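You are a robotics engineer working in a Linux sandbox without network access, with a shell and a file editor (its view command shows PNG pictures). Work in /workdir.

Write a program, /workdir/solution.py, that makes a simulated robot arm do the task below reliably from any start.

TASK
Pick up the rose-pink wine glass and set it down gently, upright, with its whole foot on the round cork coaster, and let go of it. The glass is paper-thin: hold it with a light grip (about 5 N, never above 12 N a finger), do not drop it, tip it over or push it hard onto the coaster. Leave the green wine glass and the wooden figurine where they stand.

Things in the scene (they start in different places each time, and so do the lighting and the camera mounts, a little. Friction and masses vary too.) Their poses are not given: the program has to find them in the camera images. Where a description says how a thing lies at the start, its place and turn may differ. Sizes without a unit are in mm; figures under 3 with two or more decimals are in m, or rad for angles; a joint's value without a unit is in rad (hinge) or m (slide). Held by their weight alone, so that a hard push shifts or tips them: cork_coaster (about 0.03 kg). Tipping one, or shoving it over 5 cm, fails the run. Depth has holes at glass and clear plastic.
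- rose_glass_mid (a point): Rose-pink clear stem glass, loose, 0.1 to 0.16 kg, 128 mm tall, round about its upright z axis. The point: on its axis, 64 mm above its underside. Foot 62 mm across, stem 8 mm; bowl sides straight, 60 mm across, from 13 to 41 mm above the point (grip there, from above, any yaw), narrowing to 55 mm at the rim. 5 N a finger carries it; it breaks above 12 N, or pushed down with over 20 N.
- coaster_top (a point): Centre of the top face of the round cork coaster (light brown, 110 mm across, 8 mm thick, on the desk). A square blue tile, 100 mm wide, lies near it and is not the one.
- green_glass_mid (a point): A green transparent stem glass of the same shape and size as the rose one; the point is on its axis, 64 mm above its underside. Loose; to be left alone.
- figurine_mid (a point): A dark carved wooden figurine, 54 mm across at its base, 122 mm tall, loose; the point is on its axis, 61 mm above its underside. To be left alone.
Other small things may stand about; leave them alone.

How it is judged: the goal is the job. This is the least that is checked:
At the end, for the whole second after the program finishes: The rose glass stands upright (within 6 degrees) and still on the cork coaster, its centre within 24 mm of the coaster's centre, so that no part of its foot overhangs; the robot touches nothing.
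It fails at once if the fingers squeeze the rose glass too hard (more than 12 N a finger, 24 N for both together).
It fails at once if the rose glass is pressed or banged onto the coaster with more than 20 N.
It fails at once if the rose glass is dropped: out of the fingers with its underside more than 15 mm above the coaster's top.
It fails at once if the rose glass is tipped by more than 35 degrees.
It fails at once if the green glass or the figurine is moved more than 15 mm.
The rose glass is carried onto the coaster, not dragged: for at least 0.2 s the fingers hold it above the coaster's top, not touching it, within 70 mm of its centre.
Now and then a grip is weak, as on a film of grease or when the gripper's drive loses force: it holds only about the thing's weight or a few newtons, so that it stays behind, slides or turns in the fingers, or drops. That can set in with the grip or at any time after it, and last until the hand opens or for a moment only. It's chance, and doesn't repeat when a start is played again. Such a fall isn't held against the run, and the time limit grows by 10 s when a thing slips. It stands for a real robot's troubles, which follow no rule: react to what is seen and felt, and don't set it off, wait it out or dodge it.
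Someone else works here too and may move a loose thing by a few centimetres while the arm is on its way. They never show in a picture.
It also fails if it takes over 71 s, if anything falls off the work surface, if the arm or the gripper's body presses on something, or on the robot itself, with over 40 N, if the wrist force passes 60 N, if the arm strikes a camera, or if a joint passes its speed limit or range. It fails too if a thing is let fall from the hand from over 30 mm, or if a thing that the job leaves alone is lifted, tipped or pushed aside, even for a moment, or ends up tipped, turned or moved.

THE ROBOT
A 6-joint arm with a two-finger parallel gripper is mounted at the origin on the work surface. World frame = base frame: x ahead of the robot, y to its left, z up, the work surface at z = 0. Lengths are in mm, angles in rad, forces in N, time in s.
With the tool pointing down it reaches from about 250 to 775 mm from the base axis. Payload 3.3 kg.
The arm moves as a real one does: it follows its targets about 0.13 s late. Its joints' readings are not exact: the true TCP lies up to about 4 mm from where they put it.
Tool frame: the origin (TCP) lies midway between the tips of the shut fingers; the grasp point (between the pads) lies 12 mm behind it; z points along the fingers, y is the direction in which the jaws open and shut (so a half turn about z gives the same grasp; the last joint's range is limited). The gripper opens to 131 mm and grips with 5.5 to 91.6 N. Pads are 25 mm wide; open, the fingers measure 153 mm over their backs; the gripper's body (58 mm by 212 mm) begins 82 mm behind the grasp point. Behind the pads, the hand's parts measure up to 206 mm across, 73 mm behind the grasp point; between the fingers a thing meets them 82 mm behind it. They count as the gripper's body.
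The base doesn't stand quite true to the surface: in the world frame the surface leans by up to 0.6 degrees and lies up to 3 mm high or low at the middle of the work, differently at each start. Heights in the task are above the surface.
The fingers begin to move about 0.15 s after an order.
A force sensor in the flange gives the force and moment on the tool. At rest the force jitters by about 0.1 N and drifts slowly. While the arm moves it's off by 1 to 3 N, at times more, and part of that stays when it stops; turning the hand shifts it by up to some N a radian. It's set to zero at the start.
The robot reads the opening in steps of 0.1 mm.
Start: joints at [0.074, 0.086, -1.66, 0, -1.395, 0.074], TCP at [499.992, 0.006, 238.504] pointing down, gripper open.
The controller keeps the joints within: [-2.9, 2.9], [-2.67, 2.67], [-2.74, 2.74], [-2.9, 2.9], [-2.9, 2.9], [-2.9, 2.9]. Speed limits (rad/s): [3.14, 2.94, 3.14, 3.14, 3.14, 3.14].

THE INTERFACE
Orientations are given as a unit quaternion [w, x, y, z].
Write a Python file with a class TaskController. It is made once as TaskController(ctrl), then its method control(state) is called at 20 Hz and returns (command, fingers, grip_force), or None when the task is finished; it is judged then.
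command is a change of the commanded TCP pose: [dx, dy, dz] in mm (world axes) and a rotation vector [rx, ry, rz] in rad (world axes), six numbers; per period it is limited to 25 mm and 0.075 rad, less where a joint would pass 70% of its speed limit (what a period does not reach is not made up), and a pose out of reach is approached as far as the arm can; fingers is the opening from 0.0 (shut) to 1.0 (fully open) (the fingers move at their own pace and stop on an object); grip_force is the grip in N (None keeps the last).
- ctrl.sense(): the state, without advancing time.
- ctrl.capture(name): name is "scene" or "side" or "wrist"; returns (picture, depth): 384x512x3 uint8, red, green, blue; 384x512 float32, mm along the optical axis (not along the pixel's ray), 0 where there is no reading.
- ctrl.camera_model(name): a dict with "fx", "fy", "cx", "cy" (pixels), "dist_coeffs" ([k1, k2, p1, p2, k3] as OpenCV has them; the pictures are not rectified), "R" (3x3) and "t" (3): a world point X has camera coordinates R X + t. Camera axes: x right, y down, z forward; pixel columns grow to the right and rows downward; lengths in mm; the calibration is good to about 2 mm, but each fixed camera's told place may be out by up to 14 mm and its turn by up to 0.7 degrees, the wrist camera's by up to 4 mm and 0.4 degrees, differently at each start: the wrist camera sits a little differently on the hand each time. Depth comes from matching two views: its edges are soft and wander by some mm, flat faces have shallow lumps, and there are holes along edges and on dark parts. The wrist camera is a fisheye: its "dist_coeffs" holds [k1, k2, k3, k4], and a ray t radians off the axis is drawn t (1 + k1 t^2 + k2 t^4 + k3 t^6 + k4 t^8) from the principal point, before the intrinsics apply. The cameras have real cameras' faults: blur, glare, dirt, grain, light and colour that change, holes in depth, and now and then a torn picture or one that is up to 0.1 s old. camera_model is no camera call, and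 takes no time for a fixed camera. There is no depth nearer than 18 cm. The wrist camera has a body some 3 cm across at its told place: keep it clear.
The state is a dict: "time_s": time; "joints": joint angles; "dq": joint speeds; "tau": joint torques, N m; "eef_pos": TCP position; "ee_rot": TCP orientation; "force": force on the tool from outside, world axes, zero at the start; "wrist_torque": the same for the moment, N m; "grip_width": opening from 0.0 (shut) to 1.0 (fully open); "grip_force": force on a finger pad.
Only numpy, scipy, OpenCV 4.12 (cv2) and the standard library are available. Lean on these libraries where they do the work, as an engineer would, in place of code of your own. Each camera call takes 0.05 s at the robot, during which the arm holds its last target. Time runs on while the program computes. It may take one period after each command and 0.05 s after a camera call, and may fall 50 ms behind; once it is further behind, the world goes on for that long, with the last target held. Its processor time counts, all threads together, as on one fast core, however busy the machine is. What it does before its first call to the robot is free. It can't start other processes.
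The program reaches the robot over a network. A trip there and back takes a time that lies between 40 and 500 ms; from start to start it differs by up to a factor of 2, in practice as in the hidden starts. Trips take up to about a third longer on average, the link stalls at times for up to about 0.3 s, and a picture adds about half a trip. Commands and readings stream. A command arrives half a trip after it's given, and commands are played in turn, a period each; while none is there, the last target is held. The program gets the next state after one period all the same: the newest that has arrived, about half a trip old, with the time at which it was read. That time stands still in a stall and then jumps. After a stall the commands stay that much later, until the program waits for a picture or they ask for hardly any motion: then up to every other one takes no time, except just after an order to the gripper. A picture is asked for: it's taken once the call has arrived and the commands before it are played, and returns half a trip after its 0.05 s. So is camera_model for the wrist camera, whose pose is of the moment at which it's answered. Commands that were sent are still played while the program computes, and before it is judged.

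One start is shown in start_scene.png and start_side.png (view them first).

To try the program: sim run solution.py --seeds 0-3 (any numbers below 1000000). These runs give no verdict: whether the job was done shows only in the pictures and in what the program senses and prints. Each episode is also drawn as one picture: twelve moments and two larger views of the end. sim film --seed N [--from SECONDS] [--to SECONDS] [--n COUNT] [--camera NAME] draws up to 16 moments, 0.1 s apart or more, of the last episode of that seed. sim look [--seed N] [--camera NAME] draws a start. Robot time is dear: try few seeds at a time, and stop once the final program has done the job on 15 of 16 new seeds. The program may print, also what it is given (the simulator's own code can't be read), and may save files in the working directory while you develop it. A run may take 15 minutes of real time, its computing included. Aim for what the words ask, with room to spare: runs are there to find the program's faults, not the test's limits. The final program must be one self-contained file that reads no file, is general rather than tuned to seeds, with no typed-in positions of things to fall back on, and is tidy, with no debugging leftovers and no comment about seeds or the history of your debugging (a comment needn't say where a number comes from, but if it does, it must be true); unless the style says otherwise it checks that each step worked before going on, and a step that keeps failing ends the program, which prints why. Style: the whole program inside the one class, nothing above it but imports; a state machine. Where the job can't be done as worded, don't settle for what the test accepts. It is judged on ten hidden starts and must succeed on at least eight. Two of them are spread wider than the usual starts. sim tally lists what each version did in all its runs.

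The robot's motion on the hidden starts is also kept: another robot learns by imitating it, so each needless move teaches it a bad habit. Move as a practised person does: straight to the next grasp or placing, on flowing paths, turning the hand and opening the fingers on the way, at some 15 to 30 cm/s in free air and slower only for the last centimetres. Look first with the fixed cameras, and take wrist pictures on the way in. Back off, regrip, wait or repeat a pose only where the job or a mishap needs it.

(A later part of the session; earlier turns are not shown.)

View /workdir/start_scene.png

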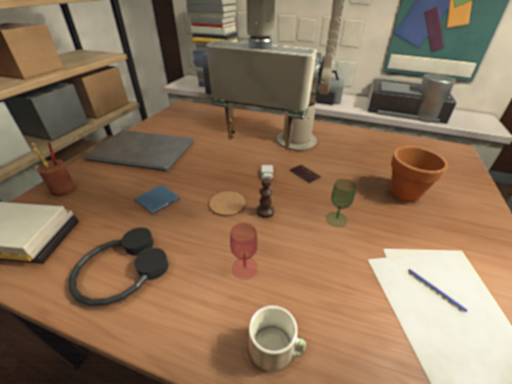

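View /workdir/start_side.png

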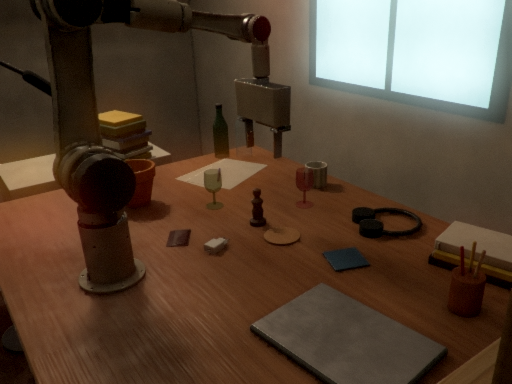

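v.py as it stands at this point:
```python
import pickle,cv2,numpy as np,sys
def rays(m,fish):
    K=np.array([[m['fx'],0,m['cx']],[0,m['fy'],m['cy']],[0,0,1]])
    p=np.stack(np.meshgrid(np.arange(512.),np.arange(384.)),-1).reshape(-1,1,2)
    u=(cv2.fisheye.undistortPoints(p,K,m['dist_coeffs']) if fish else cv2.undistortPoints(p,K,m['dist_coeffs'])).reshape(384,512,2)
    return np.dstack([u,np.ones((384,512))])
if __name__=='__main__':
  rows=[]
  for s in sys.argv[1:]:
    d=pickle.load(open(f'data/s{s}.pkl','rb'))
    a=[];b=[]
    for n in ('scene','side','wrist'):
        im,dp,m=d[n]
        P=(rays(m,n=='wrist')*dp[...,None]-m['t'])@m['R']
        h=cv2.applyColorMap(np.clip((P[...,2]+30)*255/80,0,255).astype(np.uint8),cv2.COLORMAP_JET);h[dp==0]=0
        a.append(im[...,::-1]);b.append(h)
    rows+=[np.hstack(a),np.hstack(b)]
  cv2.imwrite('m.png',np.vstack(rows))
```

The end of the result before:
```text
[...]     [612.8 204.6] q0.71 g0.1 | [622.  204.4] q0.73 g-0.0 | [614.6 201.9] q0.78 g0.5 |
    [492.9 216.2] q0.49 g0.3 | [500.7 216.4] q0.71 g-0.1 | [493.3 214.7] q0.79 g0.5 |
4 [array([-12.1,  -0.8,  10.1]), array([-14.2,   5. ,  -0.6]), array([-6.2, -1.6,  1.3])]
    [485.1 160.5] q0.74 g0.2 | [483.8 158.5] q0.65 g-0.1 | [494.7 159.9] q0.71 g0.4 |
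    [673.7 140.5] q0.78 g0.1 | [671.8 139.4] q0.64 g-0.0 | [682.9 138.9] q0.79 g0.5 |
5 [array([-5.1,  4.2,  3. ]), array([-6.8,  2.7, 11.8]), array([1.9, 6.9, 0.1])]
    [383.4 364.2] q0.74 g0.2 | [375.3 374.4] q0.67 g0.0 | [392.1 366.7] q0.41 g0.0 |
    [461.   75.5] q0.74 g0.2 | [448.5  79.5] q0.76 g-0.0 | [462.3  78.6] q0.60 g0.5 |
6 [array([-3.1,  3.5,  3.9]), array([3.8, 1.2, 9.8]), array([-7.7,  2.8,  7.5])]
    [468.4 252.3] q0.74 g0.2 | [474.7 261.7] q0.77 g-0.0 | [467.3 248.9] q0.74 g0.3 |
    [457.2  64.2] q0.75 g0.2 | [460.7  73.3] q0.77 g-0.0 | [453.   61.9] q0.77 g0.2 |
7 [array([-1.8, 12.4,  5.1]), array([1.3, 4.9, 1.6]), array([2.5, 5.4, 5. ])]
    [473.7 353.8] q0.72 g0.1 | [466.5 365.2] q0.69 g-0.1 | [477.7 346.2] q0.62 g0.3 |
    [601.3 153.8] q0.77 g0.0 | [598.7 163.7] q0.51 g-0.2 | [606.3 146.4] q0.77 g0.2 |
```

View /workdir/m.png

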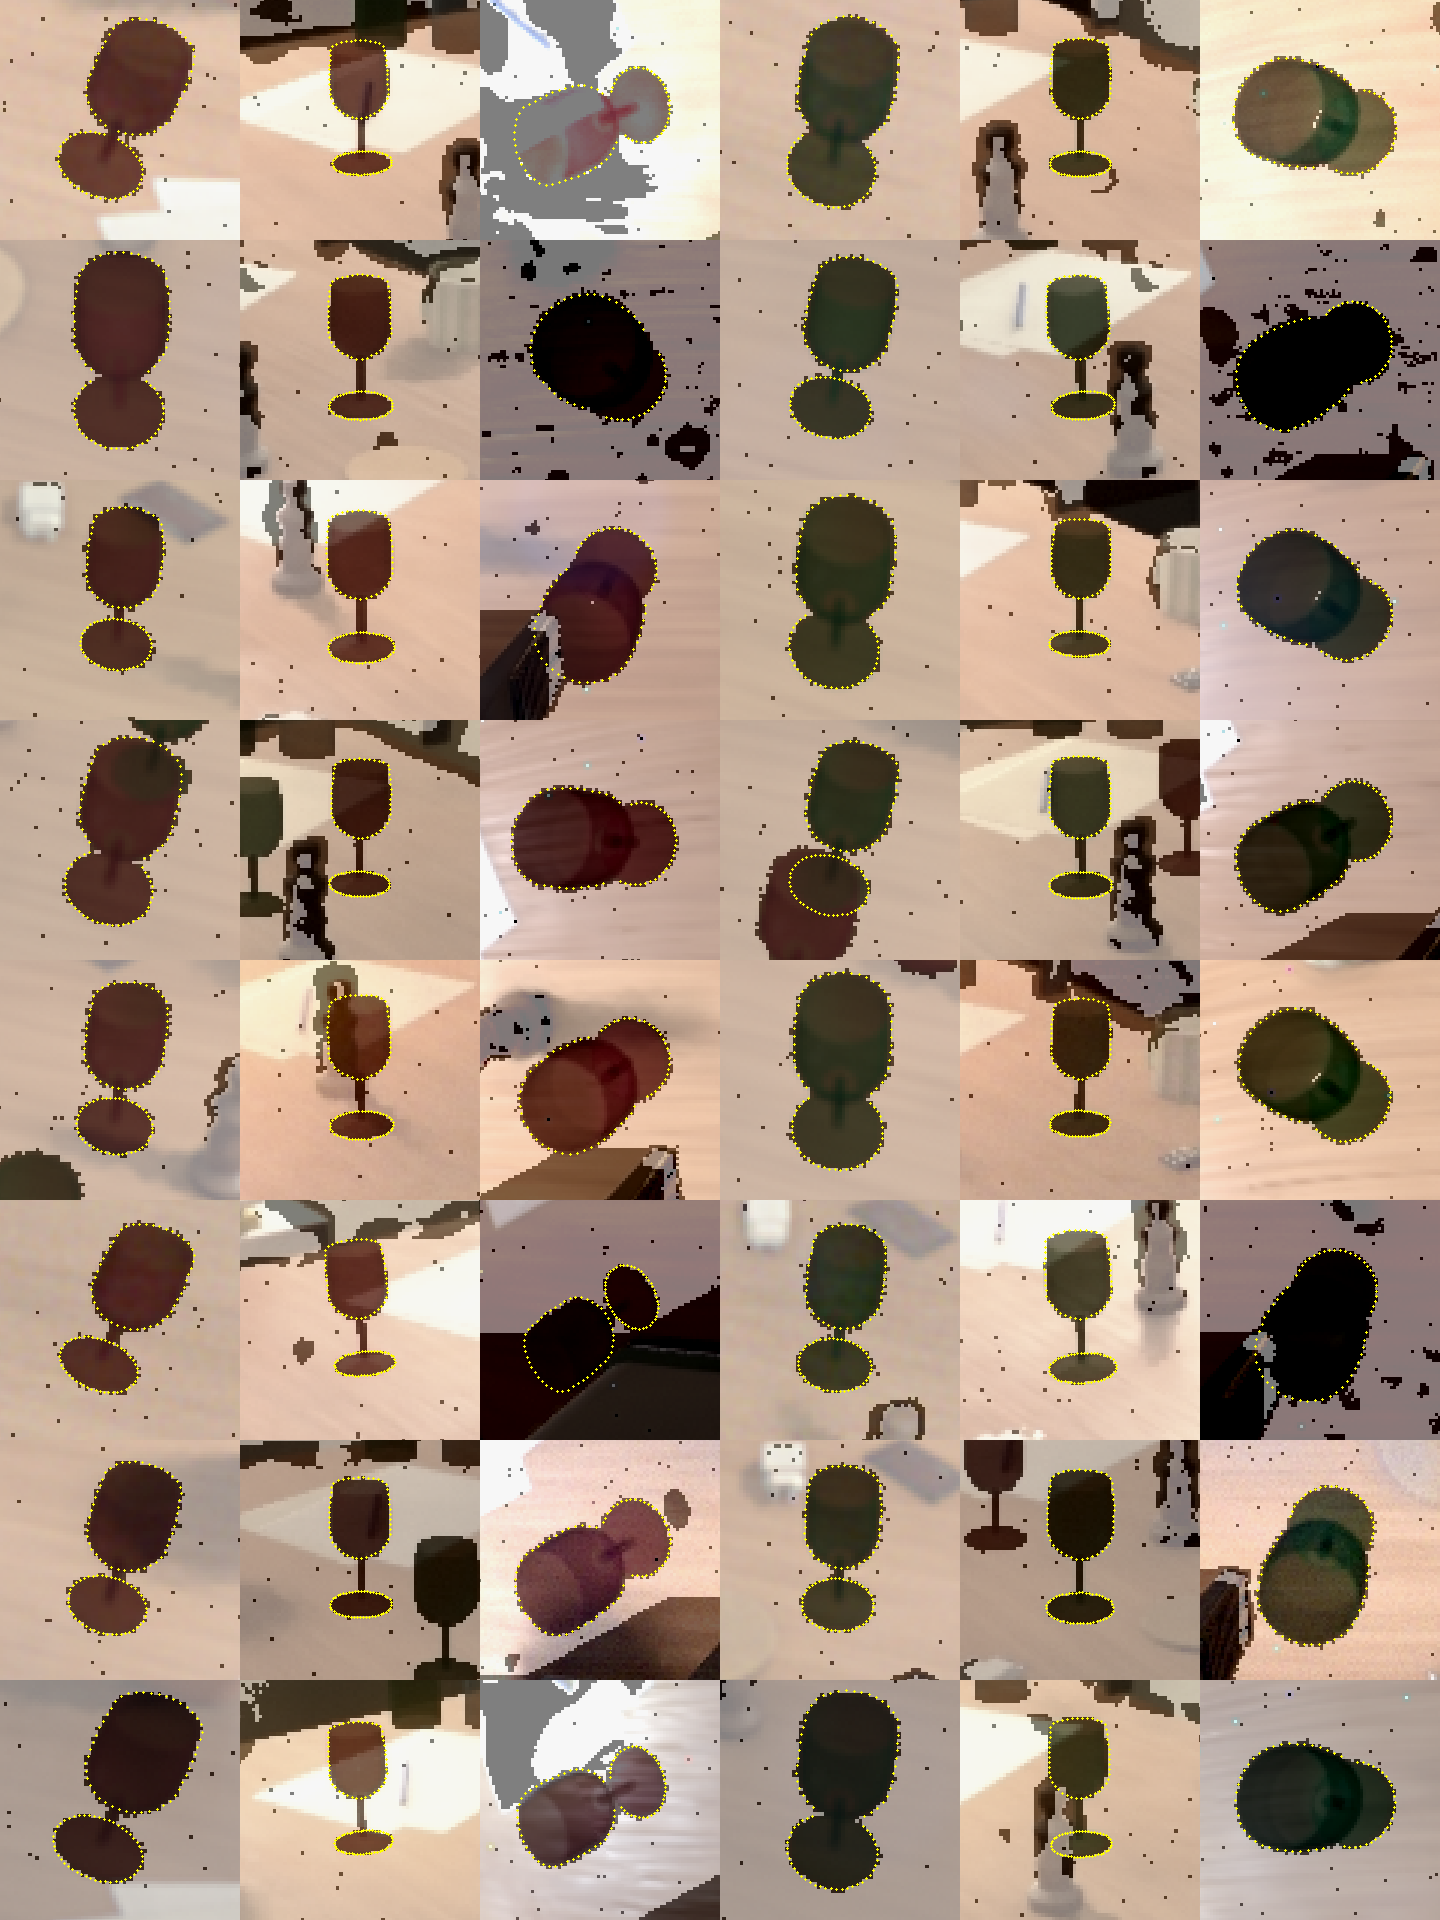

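```bash
cd /workdir; cat > solution.py <<'E'
from collections import deque
from types import SimpleNamespace

import cv2
import numpy as np
from scipy import ndimage
from scipy.spatial import cKDTree
from scipy.spatial.transform import Rotation


class TaskController:
    """Stands the rose wine glass on the cork coaster. Units: mm, rad, N, s.

    A state machine, one method to a state:
    survey > approach > aim > descend > confirm > grip > carry > inspect >
    lower > release > retreat > verify.

    Glass gives no depth, so a glass is found by fitting its outline to the
    holes in the depth image. The coaster is found as a round step in the desk.
    """

    PERIOD = 0.05
    TIME_LIMIT = 68.0
    MAX_TRIES = 4

    # The things. Profiles of the glass are (radius, height) pairs.
    FOOT = ((31, 0), (31, 3))
    BOWL = ((8, 54), (21, 62), (27.5, 70), (30, 77), (30, 105), (27.5, 128))
    BOWL_WIDTH = 60.0
    BOWL_MIDDLE = 91.0
    GLASS_HEIGHT = 128.0
    COASTER_RADIUS = 55.0
    COASTER_HEIGHT = 8.0

    # The hand. Heights are those of the TCP above the glass's underside.
    FULL_OPENING = 131.0
    GRIP_FORCE = 5.5
    GRASP_HEIGHT = 80.0
    HOVER_HEIGHT = 170.0

    # Motion.
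    SPEED = 260.0
    ACCELERATION = 700.0
    TURN_RATE = 1.1
    TOUCH_SPEED = 8.0
    UP = np.array([0.0, 0.0, 1.0])

    # Least match scores that count as having seen a thing.
    GLASS_SEEN = 0.3
    COASTER_SEEN = 0.25

    def __init__(self, ctrl):
        self.ctrl = ctrl
        self.rays = {}
        self.tries = {}
        self.steps = deque()
        self.state = self.survey
        self.ticks = 0
        self.opening = self.FULL_OPENING
        self.squeeze = self.GRIP_FORCE
        self.models = {name: ctrl.camera_model(name) for name in ("scene", "side", "wrist")}
        self.shift = {name: np.zeros(3) for name in self.models}
        self.read(ctrl.sense())
        wrist = self.models["wrist"]
        self.mount = (wrist["R"] @ self.hand, wrist["R"] @ self.tcp + wrist["t"])

    def control(self, state):
        self.read(state)
        self.ticks += 1
        if self.time > self.TIME_LIMIT:
            self.finish("Stopped: out of time.")
        else:
            self.state()
        if self.state is None:
            return None
        step = self.steps.popleft() if self.steps else np.zeros(6)
        return step, self.opening / self.FULL_OPENING, self.squeeze

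    def read(self, state):
        self.time = state["time_s"]
        self.tcp = np.array(state["eef_pos"])
        self.hand = Rotation.from_quat(np.roll(state["ee_rot"], -1)).as_matrix()
        self.yaw = np.arctan2(self.hand[1, 0], self.hand[0, 0])
        self.joint_speed = np.abs(state["dq"]).max()
        self.push = state["force"][2]
        self.width = state["grip_width"] * self.FULL_OPENING
        self.pad_force = state["grip_force"]

    def enter(self, state):
        self.state, self.ticks = state, 0

    def finish(self, message):
        print(message)
        self.state = None

    def retry(self, state, trouble):
        """Goes to `state`, unless the same trouble keeps coming back."""
        self.tries[trouble] = self.tries.get(trouble, 0) + 1
        if self.tries[trouble] >= self.MAX_TRIES:
            self.finish(f"Stopped after {self.MAX_TRIES} tries: {trouble}.")
        else:
            print(f"{self.time:.1f} s: {trouble}.")
            self.enter(state)

    # ---------------------------------------------------------------- states

    def survey(self):
        scene, side, wrist = (self.look(name) for name in ("scene", "side", "wrist"))
        glasses = self.find_glasses(scene)
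        glasses.sort(key=lambda g: -self.pinkness(scene, g))
        self.glass = self.fit_glass(wrist, glasses[0], 24)[0]
        self.coaster = self.find_coaster(scene, wrist)
        self.desk = wrist.plane
        self.obstacles = self.find_obstacles([scene, wrist], glasses[1:])
        self.grasp_yaw = self.free_yaw(self.glass, self.yaw)
        self.move([self.glass + self.HOVER_HEIGHT * self.UP], self.grasp_yaw)
        self.enter(self.aim)

    def aim(self):
        if not self.arrived():
            return
        wrist = self.look("wrist")
        self.glass, score = self.fit_glass(wrist, self.glass, 60)
        self.move([self.glass + 150 * self.UP, self.glass + self.GRASP_HEIGHT * self.UP], self.grasp_yaw)
        self.enter(self.confirm)

    def confirm(self):
        if not self.arrived():
            return
        wrist = self.look("wrist")
        self.fit_glass(wrist, self.glass, 45)
        self.enter(self.grip)

    def grip(self):
        self.opening = max(self.opening - (8 if self.opening > 76 else 1.5), 40)
        if self.opening <= 48 and self.pad_force > 2:
            self.place_yaw = self.free_yaw(self.coaster, self.yaw)
            self.move(self.route(), self.place_yaw)
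            self.enter(self.carry)

    def carry(self):
        if not self.arrived():
            return
        wrist = self.look("wrist")
        self.look("scene"), self.look("side")
        self.coaster, score = self.fit_coaster(wrist, self.coaster, 60)
        goal = self.coaster + self.GRASP_HEIGHT * self.UP
        self.move([goal + 20 * self.UP, goal - 6 * self.UP], self.place_yaw, creep=11)
        self.pushes = deque(maxlen=8)
        self.enter(self.lower)

    def lower(self):
        self.pushes.append(self.push)
        near = self.tcp[2] < self.coaster[2] + self.GRASP_HEIGHT + 5
        if near and self.push - np.median(self.pushes) > 1.5 or self.arrived():
            self.steps.clear()
            self.enter(self.release)

    def release(self):
        if self.ticks > 6:
            self.opening = 110
        if self.width > 95:
            self.move([self.tcp + 90 * self.UP], self.place_yaw)
            self.enter(self.verify)

    def verify(self):
        if not self.arrived():
            return
        wrist = self.look("wrist")
        coaster, _ = self.fit_coaster(wrist, self.coaster, 30)
        glass, _ = self.fit_glass(wrist, coaster, 45, self.COASTER_HEIGHT)
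        self.finish(f"Done {glass - coaster}")

    # ---------------------------------------------------------------- motion

    def move(self, waypoints, yaw, creep=0.0):
        """Queues a smooth move from rest; its last `creep` mm go at touching speed."""
        path = self.round_corners([self.tcp, *waypoints])
        gaps = np.linalg.norm(np.diff(path, axis=0), axis=1) + 1e-6
        along = np.r_[0, np.cumsum(gaps)]
        goal = Rotation.from_euler("xz", [np.pi, yaw])
        turn = (goal * Rotation.from_matrix(self.hand).inv()).as_rotvec()

        bend = np.gradient(np.gradient(path, along, axis=0), along, axis=0)
        speed = np.sqrt(self.ACCELERATION / (np.linalg.norm(bend, axis=1) + 1e-9))
        speed = np.minimum(speed, self.SPEED)
        speed[along > along[-1] - creep] = self.TOUCH_SPEED
        speed[[0, -1]] = 0
        reachable = speed**2 + 2 * self.ACCELERATION * np.abs(along[:, None] - along)
        speed = np.sqrt(reachable.min(axis=1))
        turning = np.linalg.norm(turn) / self.TURN_RATE * gaps / along[-1]
        times = np.r_[0, np.cumsum(np.maximum(2 * gaps / (speed[1:] + speed[:-1]), turning))]

        poses = np.c_[path, np.outer(along / along[-1], turn)]
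        clock = np.arange(0, times[-1] + self.PERIOD, self.PERIOD)
        poses = np.column_stack([np.interp(clock, times, column) for column in poses.T])
        self.steps = deque(np.diff(poses, axis=0))

    @staticmethod
    def round_corners(points, count=200):
        """Evenly spaced points on a polyline whose corners are cut by parabolas."""
        points = np.array(points)
        u = np.linspace(0, 1, 40)[:, None]
        pieces = [points[:1]]
        for before, corner, after in zip(points, points[1:], points[2:]):
            pieces.append(corner + ((1 - u) ** 2 * (before - corner) + u**2 * (after - corner)) / 2)
        path = np.vstack(pieces + [points[-1:]])
        along = np.r_[0, np.cumsum(np.linalg.norm(np.diff(path, axis=0), axis=1))]
        even = np.linspace(0, along[-1], count)
        return np.column_stack([np.interp(even, along, column) for column in path.T])

    def arrived(self):
        return not self.steps and self.ticks > 8 and self.joint_speed < 0.03

    def free_yaw(self, spot, preferred):
        """The yaw nearest `preferred` at which the open fingers have room around `spot`."""
        yaws = np.r_[preferred, np.radians(np.arange(-90, 91, 10))]
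        tall = self.obstacles[self.obstacles[:, 2] > self.GRASP_HEIGHT - 25]
        if not len(tall):
            return preferred
        jaws = np.c_[-np.sin(yaws), np.cos(yaws)]
        fingers = spot[:2] + jaws[:, None] * np.array([-75, -50, 50, 75])[:, None]
        room = cKDTree(tall[:, :2]).query(fingers)[0].min(axis=1)
        return yaws[np.argmax(np.minimum(room, 55) - 8 * np.abs(yaws - preferred))]

    def route(self):
        """Waypoints up, across and down to the coaster, clear of all that stands between."""
        start, end = self.tcp, self.coaster + self.GRASP_HEIGHT * self.UP
        line = cKDTree(np.linspace(start[:2], end[:2], 60))
        below = self.obstacles[line.query(self.obstacles[:, :2])[0] < 80]
        lift = max(80, below[:, 2].max(initial=0) + 35) * self.UP
        ahead = (end - start) * min(0.45, 70 / np.linalg.norm(end - start))
        return [start + lift - 25 * self.UP, start + lift, start + lift + ahead, end + lift - ahead, end + lift, end + 45 * self.UP]

    # --------------------------------------------------------------- cameras

    def look(self, name):
        """Takes a picture and works out its 3-D points, desk plane and depth holes."""
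        picture, depth = self.ctrl.capture(name)
        self.read(self.ctrl.sense())
        R, t = self.models[name]["R"], self.models[name]["t"]
        if name == "wrist":
            R = self.mount[0] @ self.hand.T
            t = self.mount[1] - R @ self.tcp
        eye = self.shift[name] - R.T @ t
        points = (self.pixel_rays(name) * depth.reshape(-1, 1)) @ np.float32(R) + np.float32(eye)
        points = points.reshape(*depth.shape, 3)
        plane = self.fit_desk(points[::4, ::4][depth[::4, ::4] > 0])
        height = np.float32(points @ np.float32([-plane[0], -plane[1], 1]) - plane[2])
        holes = cv2.GaussianBlur(cv2.medianBlur(np.float32(depth == 0), 3), (0, 0), 0.8)
        return SimpleNamespace(name=name, picture=picture, depth=depth, R=R, eye=eye,
                               points=points, plane=plane, height=height, holes=holes)

    def pixel_rays(self, name):
        if name not in self.rays:
            m = self.models[name]
            K = np.array([[m["fx"], 0, m["cx"]], [0, m["fy"], m["cy"]], [0, 0, 1]])
            pixels = np.float32(np.dstack(np.meshgrid(range(512), range(384)))).reshape(-1, 1, 2)
            lens = cv2.fisheye if name == "wrist" else cv2
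            flat = lens.undistortPoints(pixels, K, np.array(m["dist_coeffs"]))[:, 0]
            self.rays[name] = np.float32(np.c_[flat, np.ones(len(flat))])
        return self.rays[name]

    def project(self, view, points):
        """Pixel (column, row) of each world point."""
        m = self.models[view.name]
        k = m["dist_coeffs"]
        local = (points - view.eye) @ view.R.T
        flat = local[..., :2] / np.maximum(local[..., 2:], 1)
        r = np.hypot(flat[..., :1], flat[..., 1:]) + 1e-9
        if view.name == "wrist":
            angle = np.arctan(r)
            scale = angle / r * np.polyval([*k[::-1], 1], angle**2)
        else:
            scale = np.polyval([k[4], k[1], k[0], 1], r**2)
        return flat * scale * [m["fx"], m["fy"]] + [m["cx"], m["cy"]]

    @staticmethod
    def sample(image, pixels):
        return cv2.remap(image, np.float32(pixels), None, cv2.INTER_LINEAR)

    @staticmethod
    def fit_desk(points):
        """(a, b, c) of the desk's plane z = a x + b y + c."""
        x, y, z = points.T
        points = points[(x > 150) & (np.hypot(x, y) < 850) & (np.abs(z) < 45)]
        if len(points) < 100:
            return np.zeros(3)
        terms = np.c_[points[:, :2], np.ones(len(points))]
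        plane = np.array([0, 0, np.median(points[:, 2])])
        for band in (15, 8, 5, 3, 3):
            near = np.abs(points[:, 2] - terms @ plane) < band
            plane = np.linalg.lstsq(terms[near], points[near, 2], rcond=None)[0]
        return plane

    @staticmethod
    def on_desk(plane, xy, height=0.0):
        return np.concatenate([xy, (xy @ plane[:2] + plane[2] + height)[..., None]], axis=-1)

    @staticmethod
    def grid(centre, reach, pitch):
        ticks = np.arange(-reach, reach + pitch / 2, pitch)
        return np.dstack(np.meshgrid(ticks, ticks)) + centre[:2]

    @staticmethod
    def workspace(pitch):
        """A grid over the desk ahead of the robot, and which of its cells are in reach."""
        cells = np.dstack(np.meshgrid(np.arange(50.0, 880, pitch), np.arange(-750.0, 750, pitch)))
        radius = np.linalg.norm(cells, axis=2)
        return cells, (radius > 220) & (radius < 820)

    @staticmethod
    def peaks(score, least, size, count=5):
        found = np.argwhere((score == ndimage.maximum_filter(score, size)) & (score > least))
        return sorted(map(tuple, found), key=lambda cell: -score[cell])[:count]

    # --------------------------------------------------------------- glasses

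    @staticmethod
    def revolve(profile):
        angles = np.linspace(0, 2 * np.pi, 40, endpoint=False)
        return np.vstack([np.c_[r * np.cos(angles), r * np.sin(angles), np.full(40, z)]
                          for r, z in profile])

    def outline(self, view, base):
        """Points (from `base`) on an upright glass's silhouette, and their image normals."""
        hulls = []
        for profile in (self.FOOT, self.BOWL):
            body = self.revolve(profile)
            pixels = np.float32(self.project(view, base + body))
            hull = cv2.convexHull(pixels, returnPoints=False)[:, 0]
            hull = np.r_[hull, hull[0]]
            hulls.append((body[hull], pixels[hull]))
        points, normals = [], []
        for (body, pixels), (_, other) in zip(hulls, hulls[::-1]):
            sides = np.diff(pixels, axis=0)
            lengths = np.linalg.norm(sides, axis=1) + 1e-6
            along = np.r_[0, np.cumsum(lengths)]
            even = np.linspace(0, along[-1], 40, endpoint=False)
            i = np.searchsorted(along, even, "right") - 1
            share = ((even - along[i]) / lengths[i])[:, None]
            exposed = [cv2.pointPolygonTest(other, tuple(map(float, p)), True) < -2
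                       for p in pixels[i] + share * sides[i]]
            points.append((body[i] + share * (body[i + 1] - body[i]))[exposed])
            normals.append((sides[i, ::-1] * [1, -1] / lengths[i, None])[exposed])
        return np.vstack(points), np.vstack(normals)

    def match(self, view, outlines, normals):
        """Scores outlines: near 1 with a hole just inside all round and depth just outside."""
        pixels = self.project(view, outlines)
        inside = self.sample(view.holes, pixels - 1.2 * normals)
        outside = self.sample(view.holes, pixels + 1.6 * normals)
        core = self.sample(view.holes, pixels - 3.5 * normals)
        return (inside - outside - 0.5 * (1 - core)).mean(axis=1)

    def fit_glass(self, view, guess, reach, height=0.0):
        """Underside centre and score of the best upright glass within `reach` of `guess`."""
        base = self.on_desk(view.plane, guess[:2], height)
        for span, pitch in ((reach, 3.0), (5, 1.0), (1, 0.25)):
            points, normals = self.outline(view, base)
            bases = self.on_desk(view.plane, self.grid(base, span, pitch).reshape(-1, 2), height)
            scores = self.match(view, bases[:, None] + points, normals)
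            base = bases[scores.argmax()]
        return base, scores.max()

    def find_glasses(self, view):
        """All upright glasses that a fixed camera shows within the arm's reach."""
        cells, in_reach = self.workspace(8)
        bases = self.on_desk(view.plane, cells)
        across = np.cross(bases - view.eye, self.UP)
        across /= np.linalg.norm(across, axis=2, keepdims=True)
        holes = cv2.GaussianBlur(view.holes, (0, 0), 2)

        def share_of_holes(probes):
            return np.mean([self.sample(holes, self.project(view, bases + a * across + z * self.UP))
                            for a, z in probes], axis=0)

        score = (share_of_holes([(a, z) for a in (-20, 20) for z in (0, 80, 120)])
                 - share_of_holes([(a, z) for a in (-44, 44) for z in (10, 100)]))
        fits = [self.fit_glass(view, cells[cell], 24)
                for cell in self.peaks(score * in_reach, 0.4, 9, count=8)]
        glasses = []
        for base, quality in sorted(fits, key=lambda fit: -fit[1]):
            if quality > self.GLASS_SEEN and all(np.linalg.norm(base - g) > 55 for g in glasses):
                glasses.append(base)
        return glasses

    def colour(self, view, points):
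        """Logarithm of the median red, green and blue seen at a grid of world points."""
        return np.log(np.median(self.sample(view.picture, self.project(view, points)), (0, 1)) + 4.0)

    def pinkness(self, view, base):
        """How far a glass's bowl is tinted from the desk's hue toward pink (+) or green (-)."""
        bowl = self.on_desk(view.plane, self.grid(base, 18, 3), self.BOWL_MIDDLE)
        desk = self.on_desk(view.plane, self.grid(base, 200, 20))
        return (self.colour(view, bowl) - self.colour(view, desk)) @ [1, -1.7, 0.7]

    # ------------------------------------------------- coaster and obstacles

    def disc_scores(self, view, cells, pitch):
        """Near 1 at those cells about which the desk steps up in the coaster's shape."""
        raised = np.clip(1 - 2 * np.abs(view.height / self.COASTER_HEIGHT - 1), -0.5, 0.5) * 2
        raised[(view.depth == 0) | (view.height > 30)] = 0
        plan = self.sample(raised, self.project(view, self.on_desk(view.plane, cells, self.COASTER_HEIGHT)))
        edge = np.linalg.norm(self.grid(np.zeros(2), 68, pitch), axis=2) - self.COASTER_RADIUS
        disc, rim, around = edge < 0, (edge < 0) & (edge > -11), (edge > 0) & (edge < 11)
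        kernel = 0.15 * disc / disc.sum() + 0.38 * rim / rim.sum() - 0.47 * around / around.sum()
        return cv2.filter2D(plan, -1, kernel, borderType=cv2.BORDER_CONSTANT)

    def fit_coaster(self, view, guess, reach):
        """Top centre and score of the best coaster within `reach` of `guess`."""
        cells = self.grid(guess, reach + 68, 1.0)
        scores = self.disc_scores(view, cells, 1.0)[68:-68, 68:-68]
        best = cells[68:-68, 68:-68].reshape(-1, 2)[scores.argmax()]
        return self.on_desk(view.plane, best, self.COASTER_HEIGHT), scores.max()

    def is_cork(self, view, centre):
        """Whether the patch at `centre` is about as warm in colour as the wooden desk."""
        patch = self.on_desk(view.plane, self.grid(centre, 28, 4), self.COASTER_HEIGHT)
        desk = self.on_desk(view.plane, self.grid(centre, 200, 20))
        red, _, blue = self.colour(view, patch) - self.colour(view, desk)
        return red - blue > -0.3 and red > -0.5

    def find_coaster(self, fixed, wrist):
        cells, in_reach = self.workspace(4)
        found = []
        for view in (fixed, wrist):
            scores = self.disc_scores(view, cells, 4) * in_reach
            found += [(scores[cell], cells[cell]) for cell in self.peaks(scores, self.COASTER_SEEN, 21)
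                      if self.is_cork(fixed, cells[cell])]
        if not found:
            return None
        return self.on_desk(wrist.plane, max(found, key=lambda f: f[0])[1], self.COASTER_HEIGHT)

    def find_obstacles(self, views, glasses):
        """(x, y, height) of points on whatever stands on the desk, `glasses` included."""
        clouds = [self.revolve(self.FOOT + self.BOWL) + [*base[:2], 0] for base in glasses]
        for view in views:
            solid = np.uint8((view.depth > 0) & (view.height > 16) & (view.height < 160))
            solid = cv2.morphologyEx(solid, cv2.MORPH_OPEN, np.ones((3, 3))) > 0
            clouds.append(np.c_[view.points[solid][:, :2], view.height[solid]][::2])
        return np.vstack(clouds)
E
cat > hook.py <<'E'

import pickle, time as _t
np.set_printoptions(suppress=True, precision=1)
_B = TaskController
class TaskController(_B):
    def __init__(s, c):
        s.L=[]; s.V=[]
        super().__init__(c)
    def look(s, n):
        v=super().look(n); s.V.append((s.state.__name__, n, v.picture, v.depth, s.ctrl.sense())); return v
    def enter(s, st):
        print('>%s %.2f'%(st.__name__, s.time), end=' '); super().enter(st)
    def fit_glass(s, v, *a, **k):
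        r=super().fit_glass(v,*a,**k)
        if v.name=='wrist': print('G',r[0],'%.2f tcp'%r[1],s.tcp,'yaw %.2f'%s.yaw)
        return r
    def fit_coaster(s, v, *a, **k):
        r=super().fit_coaster(v,*a,**k)
        if v.name=='wrist': print('C',r[0],'%.2f from'%r[1],a[0])
        return r
    def dump(s):
        f='/workdir/data/r_%d.pkl'%int(abs(s.models['scene']['t'][0])*1000)
        pickle.dump((s.models,s.L,s.V),open(f,'wb')); return f
    def control(s, st):
        n=s.state.__name__
        r=super().control(st); s.L.append((n,st,r))
        if r is None or len(s.L)==1: print('FILE',s.dump())
        return r
E
cat > run.sh <<'E'
cat solution.py hook.py > dev.py; sim run dev.py --seeds $1 > out.txt; cat out.txt >> all.txt
python3 - <<'P'
import re,os
for b in re.split(r'(?m)^seed ',open('out.txt').read())[1:]:
    m=re.search(r'FILE (\S+)',b)
    if m and os.path.exists(m[1]): os.rename(m[1],'data/run%s.pkl'%b.split(':')[0])
P
sed 's/FILE.*//' out.txt | grep -v '^ *$'
E
cat > off.py <<'E'
import pickle,numpy as np,time,cv2
from solution import TaskController as T
np.set_printoptions(suppress=True,precision=2,linewidth=200)
class C:
    def __init__(s,d): s.d=d
    def sense(s): return s.d['st']
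    def capture(s,n): return s.d[n][:2]
    def camera_model(s,n): return s.d[n][2]
def load(seed):
    M,L,V=pickle.load(open(f'data/run{seed}.pkl','rb'))
    d={n:(0,0,M[n]) for n in M};d['st']=L[0][1];t=T(C(d))
    def view(i):
        _,n,p,dp,st=V[i];d[n]=(p,dp,M[n]);d['st']=st;return t.look(n)
    return t,L,V,view
if __name__=='__main__':
  for s in range(8):
    t=T(C(pickle.load(open(f'data/s{s}.pkl','rb'))));t0=time.process_time();t.survey()
    print(s,t.glass,t.coaster,t.grasp_yaw,time.process_time()-t0)
    for n in('scene','side','wrist'):
        v=t.look(n);cells,ok=t.workspace(4);S=t.disc_scores(v,cells,4)*ok
        print('   ',n,*[np.r_[g[:2].round(),t.fit_glass(v,g,3)[1],t.pinkness(v,g)] for g in t.find_glasses(v)],'C',*[np.r_[cells[c],S[c],t.is_cork(v,cells[c])] for c in t.peaks(S,.2,21,4)])
E
python3 off.py
```

```text
0 [509.25 314.5    8.31] [ 454.   -254.     10.84] 6.869171242062812e-06 0.8322184949999998
    scene [638.   165.     0.84  -0.34] [506.   314.     0.78   0.4 ] C [ 454.   -250.      0.63    1.  ] [ 514.   -130.      0.53    0.  ] [806.   142.     0.31   0.  ] [238.   426.     0.21   1.  ]
    side [640.   174.     0.76  -0.45] [508.   324.     0.69   0.19] C [ 450.   -258.      0.42    1.  ] [ 510.   -130.      0.37    0.  ] [782.    50.     0.21   1.  ] [330.   454.     0.21   1.  ]
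    wrist [641.   166.     0.84   0.  ] [509.   314.     0.52   0.22] C [ 454.   -254.      0.84    0.  ] [ 514.  -130.     0.6    0. ]
1 [641.    84.    -0.78] [574.  -70.    7.8] -2.271297472975042e-05 0.8594782960000003
    scene [644.    81.     0.85   0.5 ] [509.   188.     0.81  -0.63] C [578.   -74.     0.71   1.  ] [ 566.   -302.      0.48    0.  ] [806.   142.     0.22   0.  ] [218.    98.     0.21   1.  ]
    side [642.    71.     0.79   0.41] [509.   177.     0.75  -0.43] C [ 566.   -322.      0.34    0.  ] [250.    62.     0.32   0.  ] [574.   -86.     0.25   1.  ]
    wrist [641.    84.     0.8    0.05] [506.   192.     0.69  -2.2 ] C [574.  -70.    0.8   1. ] [ 558.   -302.      0.56    0.  ] [650.  106.    0.2   0. ]
2 [451.25  82.75   2.7 ] [ 530.   -298.     10.01] -1.3243646267153953e-05 0.8403996449999998
    scene [666.   153.     0.85  -0.46] [443.    94.     0.8    0.56] C [ 526.  -290.     0.6    1. ] [ 538.   -102.      0.43    0.  ] [806.   150.     0.32   0.  ] [266.    78.     0.23   1.  ]
    side [460.   98.    0.8   0.4] [684.   160.     0.74  -0.43] C [ 542.   -290.      0.37    1.  ] [ 546.   -106.      0.35    0.  ] [474.   642.     0.25   1.  ] [402.   330.     0.25   1.  ]
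    wrist [672.   141.     0.86  -0.29] [451.    83.     0.61   0.61] C [ 530.  -298.     0.8    1. ] [ 538.   -110.      0.61    0.  ]
3 [614.75 201.75   0.86] [ 578.  -150.     6.8] -8.800423625271432e-06 0.7947071339999994
    scene [613.   205.     0.77   0.47] [493.   216.     0.53  -0.47] C [ 582.   -146.      0.68    1.  ] [ 578.   -310.      0.57    0.  ] [806.   150.     0.25   0.  ] [238.   426.     0.24   1.  ]
    side [623.   205.     0.78   0.38] [502.   217.     0.76  -0.36] C [ 594.   -130.      0.26    1.  ] [ 578.   -302.      0.22    0.  ] [438.   590.     0.22   1.  ] [474.  306.    0.2   1. ]
    wrist [493.   215.     0.83  -0.67] [615.   202.     0.82   0.51] C [ 578.   -150.      0.84    1.  ] [ 566.  -314.     0.6    0. ]
4 [495.   160.     1.07] [ 510.   -306.      9.76] 0.6981317007977318 0.7567071569999992
    scene [674.   140.     0.85  -0.44] [485.   161.     0.81   0.45] C [ 506.   -306.      0.69    1.  ] [ 538.   -134.      0.51    0.  ] [806.   142.     0.32   0.  ]
    side [483.   159.     0.69   0.16] [672.   140.     0.68  -0.31] C [ 538.  -134.     0.4    0. ] [ 502.   -314.      0.26    1.  ] [710.   -30.     0.21   1.  ]
    wrist [683.   139.     0.83  -0.42] [495.   160.     0.76   0.34] C [ 510.   -306.      0.83    1.  ] [ 542.  -134.     0.6    0. ]
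5 [391.5  367.     2.47] [ 430.   -246.      6.26] 2.5972595208978548e-05 0.8287540549999992
    scene [384.   364.     0.81   0.59] [462.    76.     0.81  -0.5 ] C [ 566.   -126.      0.55    0.  ] [ 430.   -246.      0.54    1.  ] [270.    66.     0.22   0.  ]
    side [448.    78.     0.81  -0.3 ] [373.   369.     0.73   0.37] C [ 542.   -122.      0.45    0.  ] [554.   506.     0.28   0.  ] [538.   450.     0.28   0.  ] [734.    14.     0.25   1.  ]
    wrist [463.    78.     0.61  -2.51] [392.   367.     0.44   1.46] C [ 558.   -122.      0.58    0.  ] [ 430.   -242.      0.54    1.  ]
6 [467.   249.     8.47] [526.   -26.    15.24] -5.4763765128503385e-05 0.7575631880000007
    scene [457.    64.     0.81  -0.35] [468.   252.     0.8    0.48] C [538.   -22.     0.76   1.  ] [ 582.   -262.      0.56    0.  ] [ 130.   -258.      0.21    1.  ]
    side [461.    73.     0.83  -0.68] [474.   261.     0.82   0.37] C [526.   -18.     0.35   1.  ] [ 574.  -266.     0.3    0. ] [762.  -30.    0.3   1. ] [666.   134.     0.22   1.  ]
    wrist [453.    62.     0.84  -0.28] [467.   249.     0.8    0.51] C [526.   -26.     0.82   1.  ] [ 570.   -266.      0.62    0.  ]
7 [478.   346.25   6.76] [ 518.  -130.    12.3] -1.6223286455900336e-06 0.7816329129999993
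    scene [601.   154.     0.84  -0.37] [474.   354.     0.78   0.48] C [ 518.   -122.      0.71    1.  ] [ 518.   -306.      0.53    0.  ] [806.   150.     0.34   0.  ]
    side [466.   364.     0.73   0.09] [598.   162.     0.46  -0.42] C [ 506.   -114.      0.45    1.  ] [ 522.   -318.      0.37    0.  ] [306.   -26.     0.22   1.  ] [366.   226.     0.21   1.  ]
    wrist [606.   146.     0.85  -0.43] [478.   346.     0.68   0.2 ] C [ 518.   -130.      0.86    1.  ] [ 526.  -318.     0.6    0. ]
```

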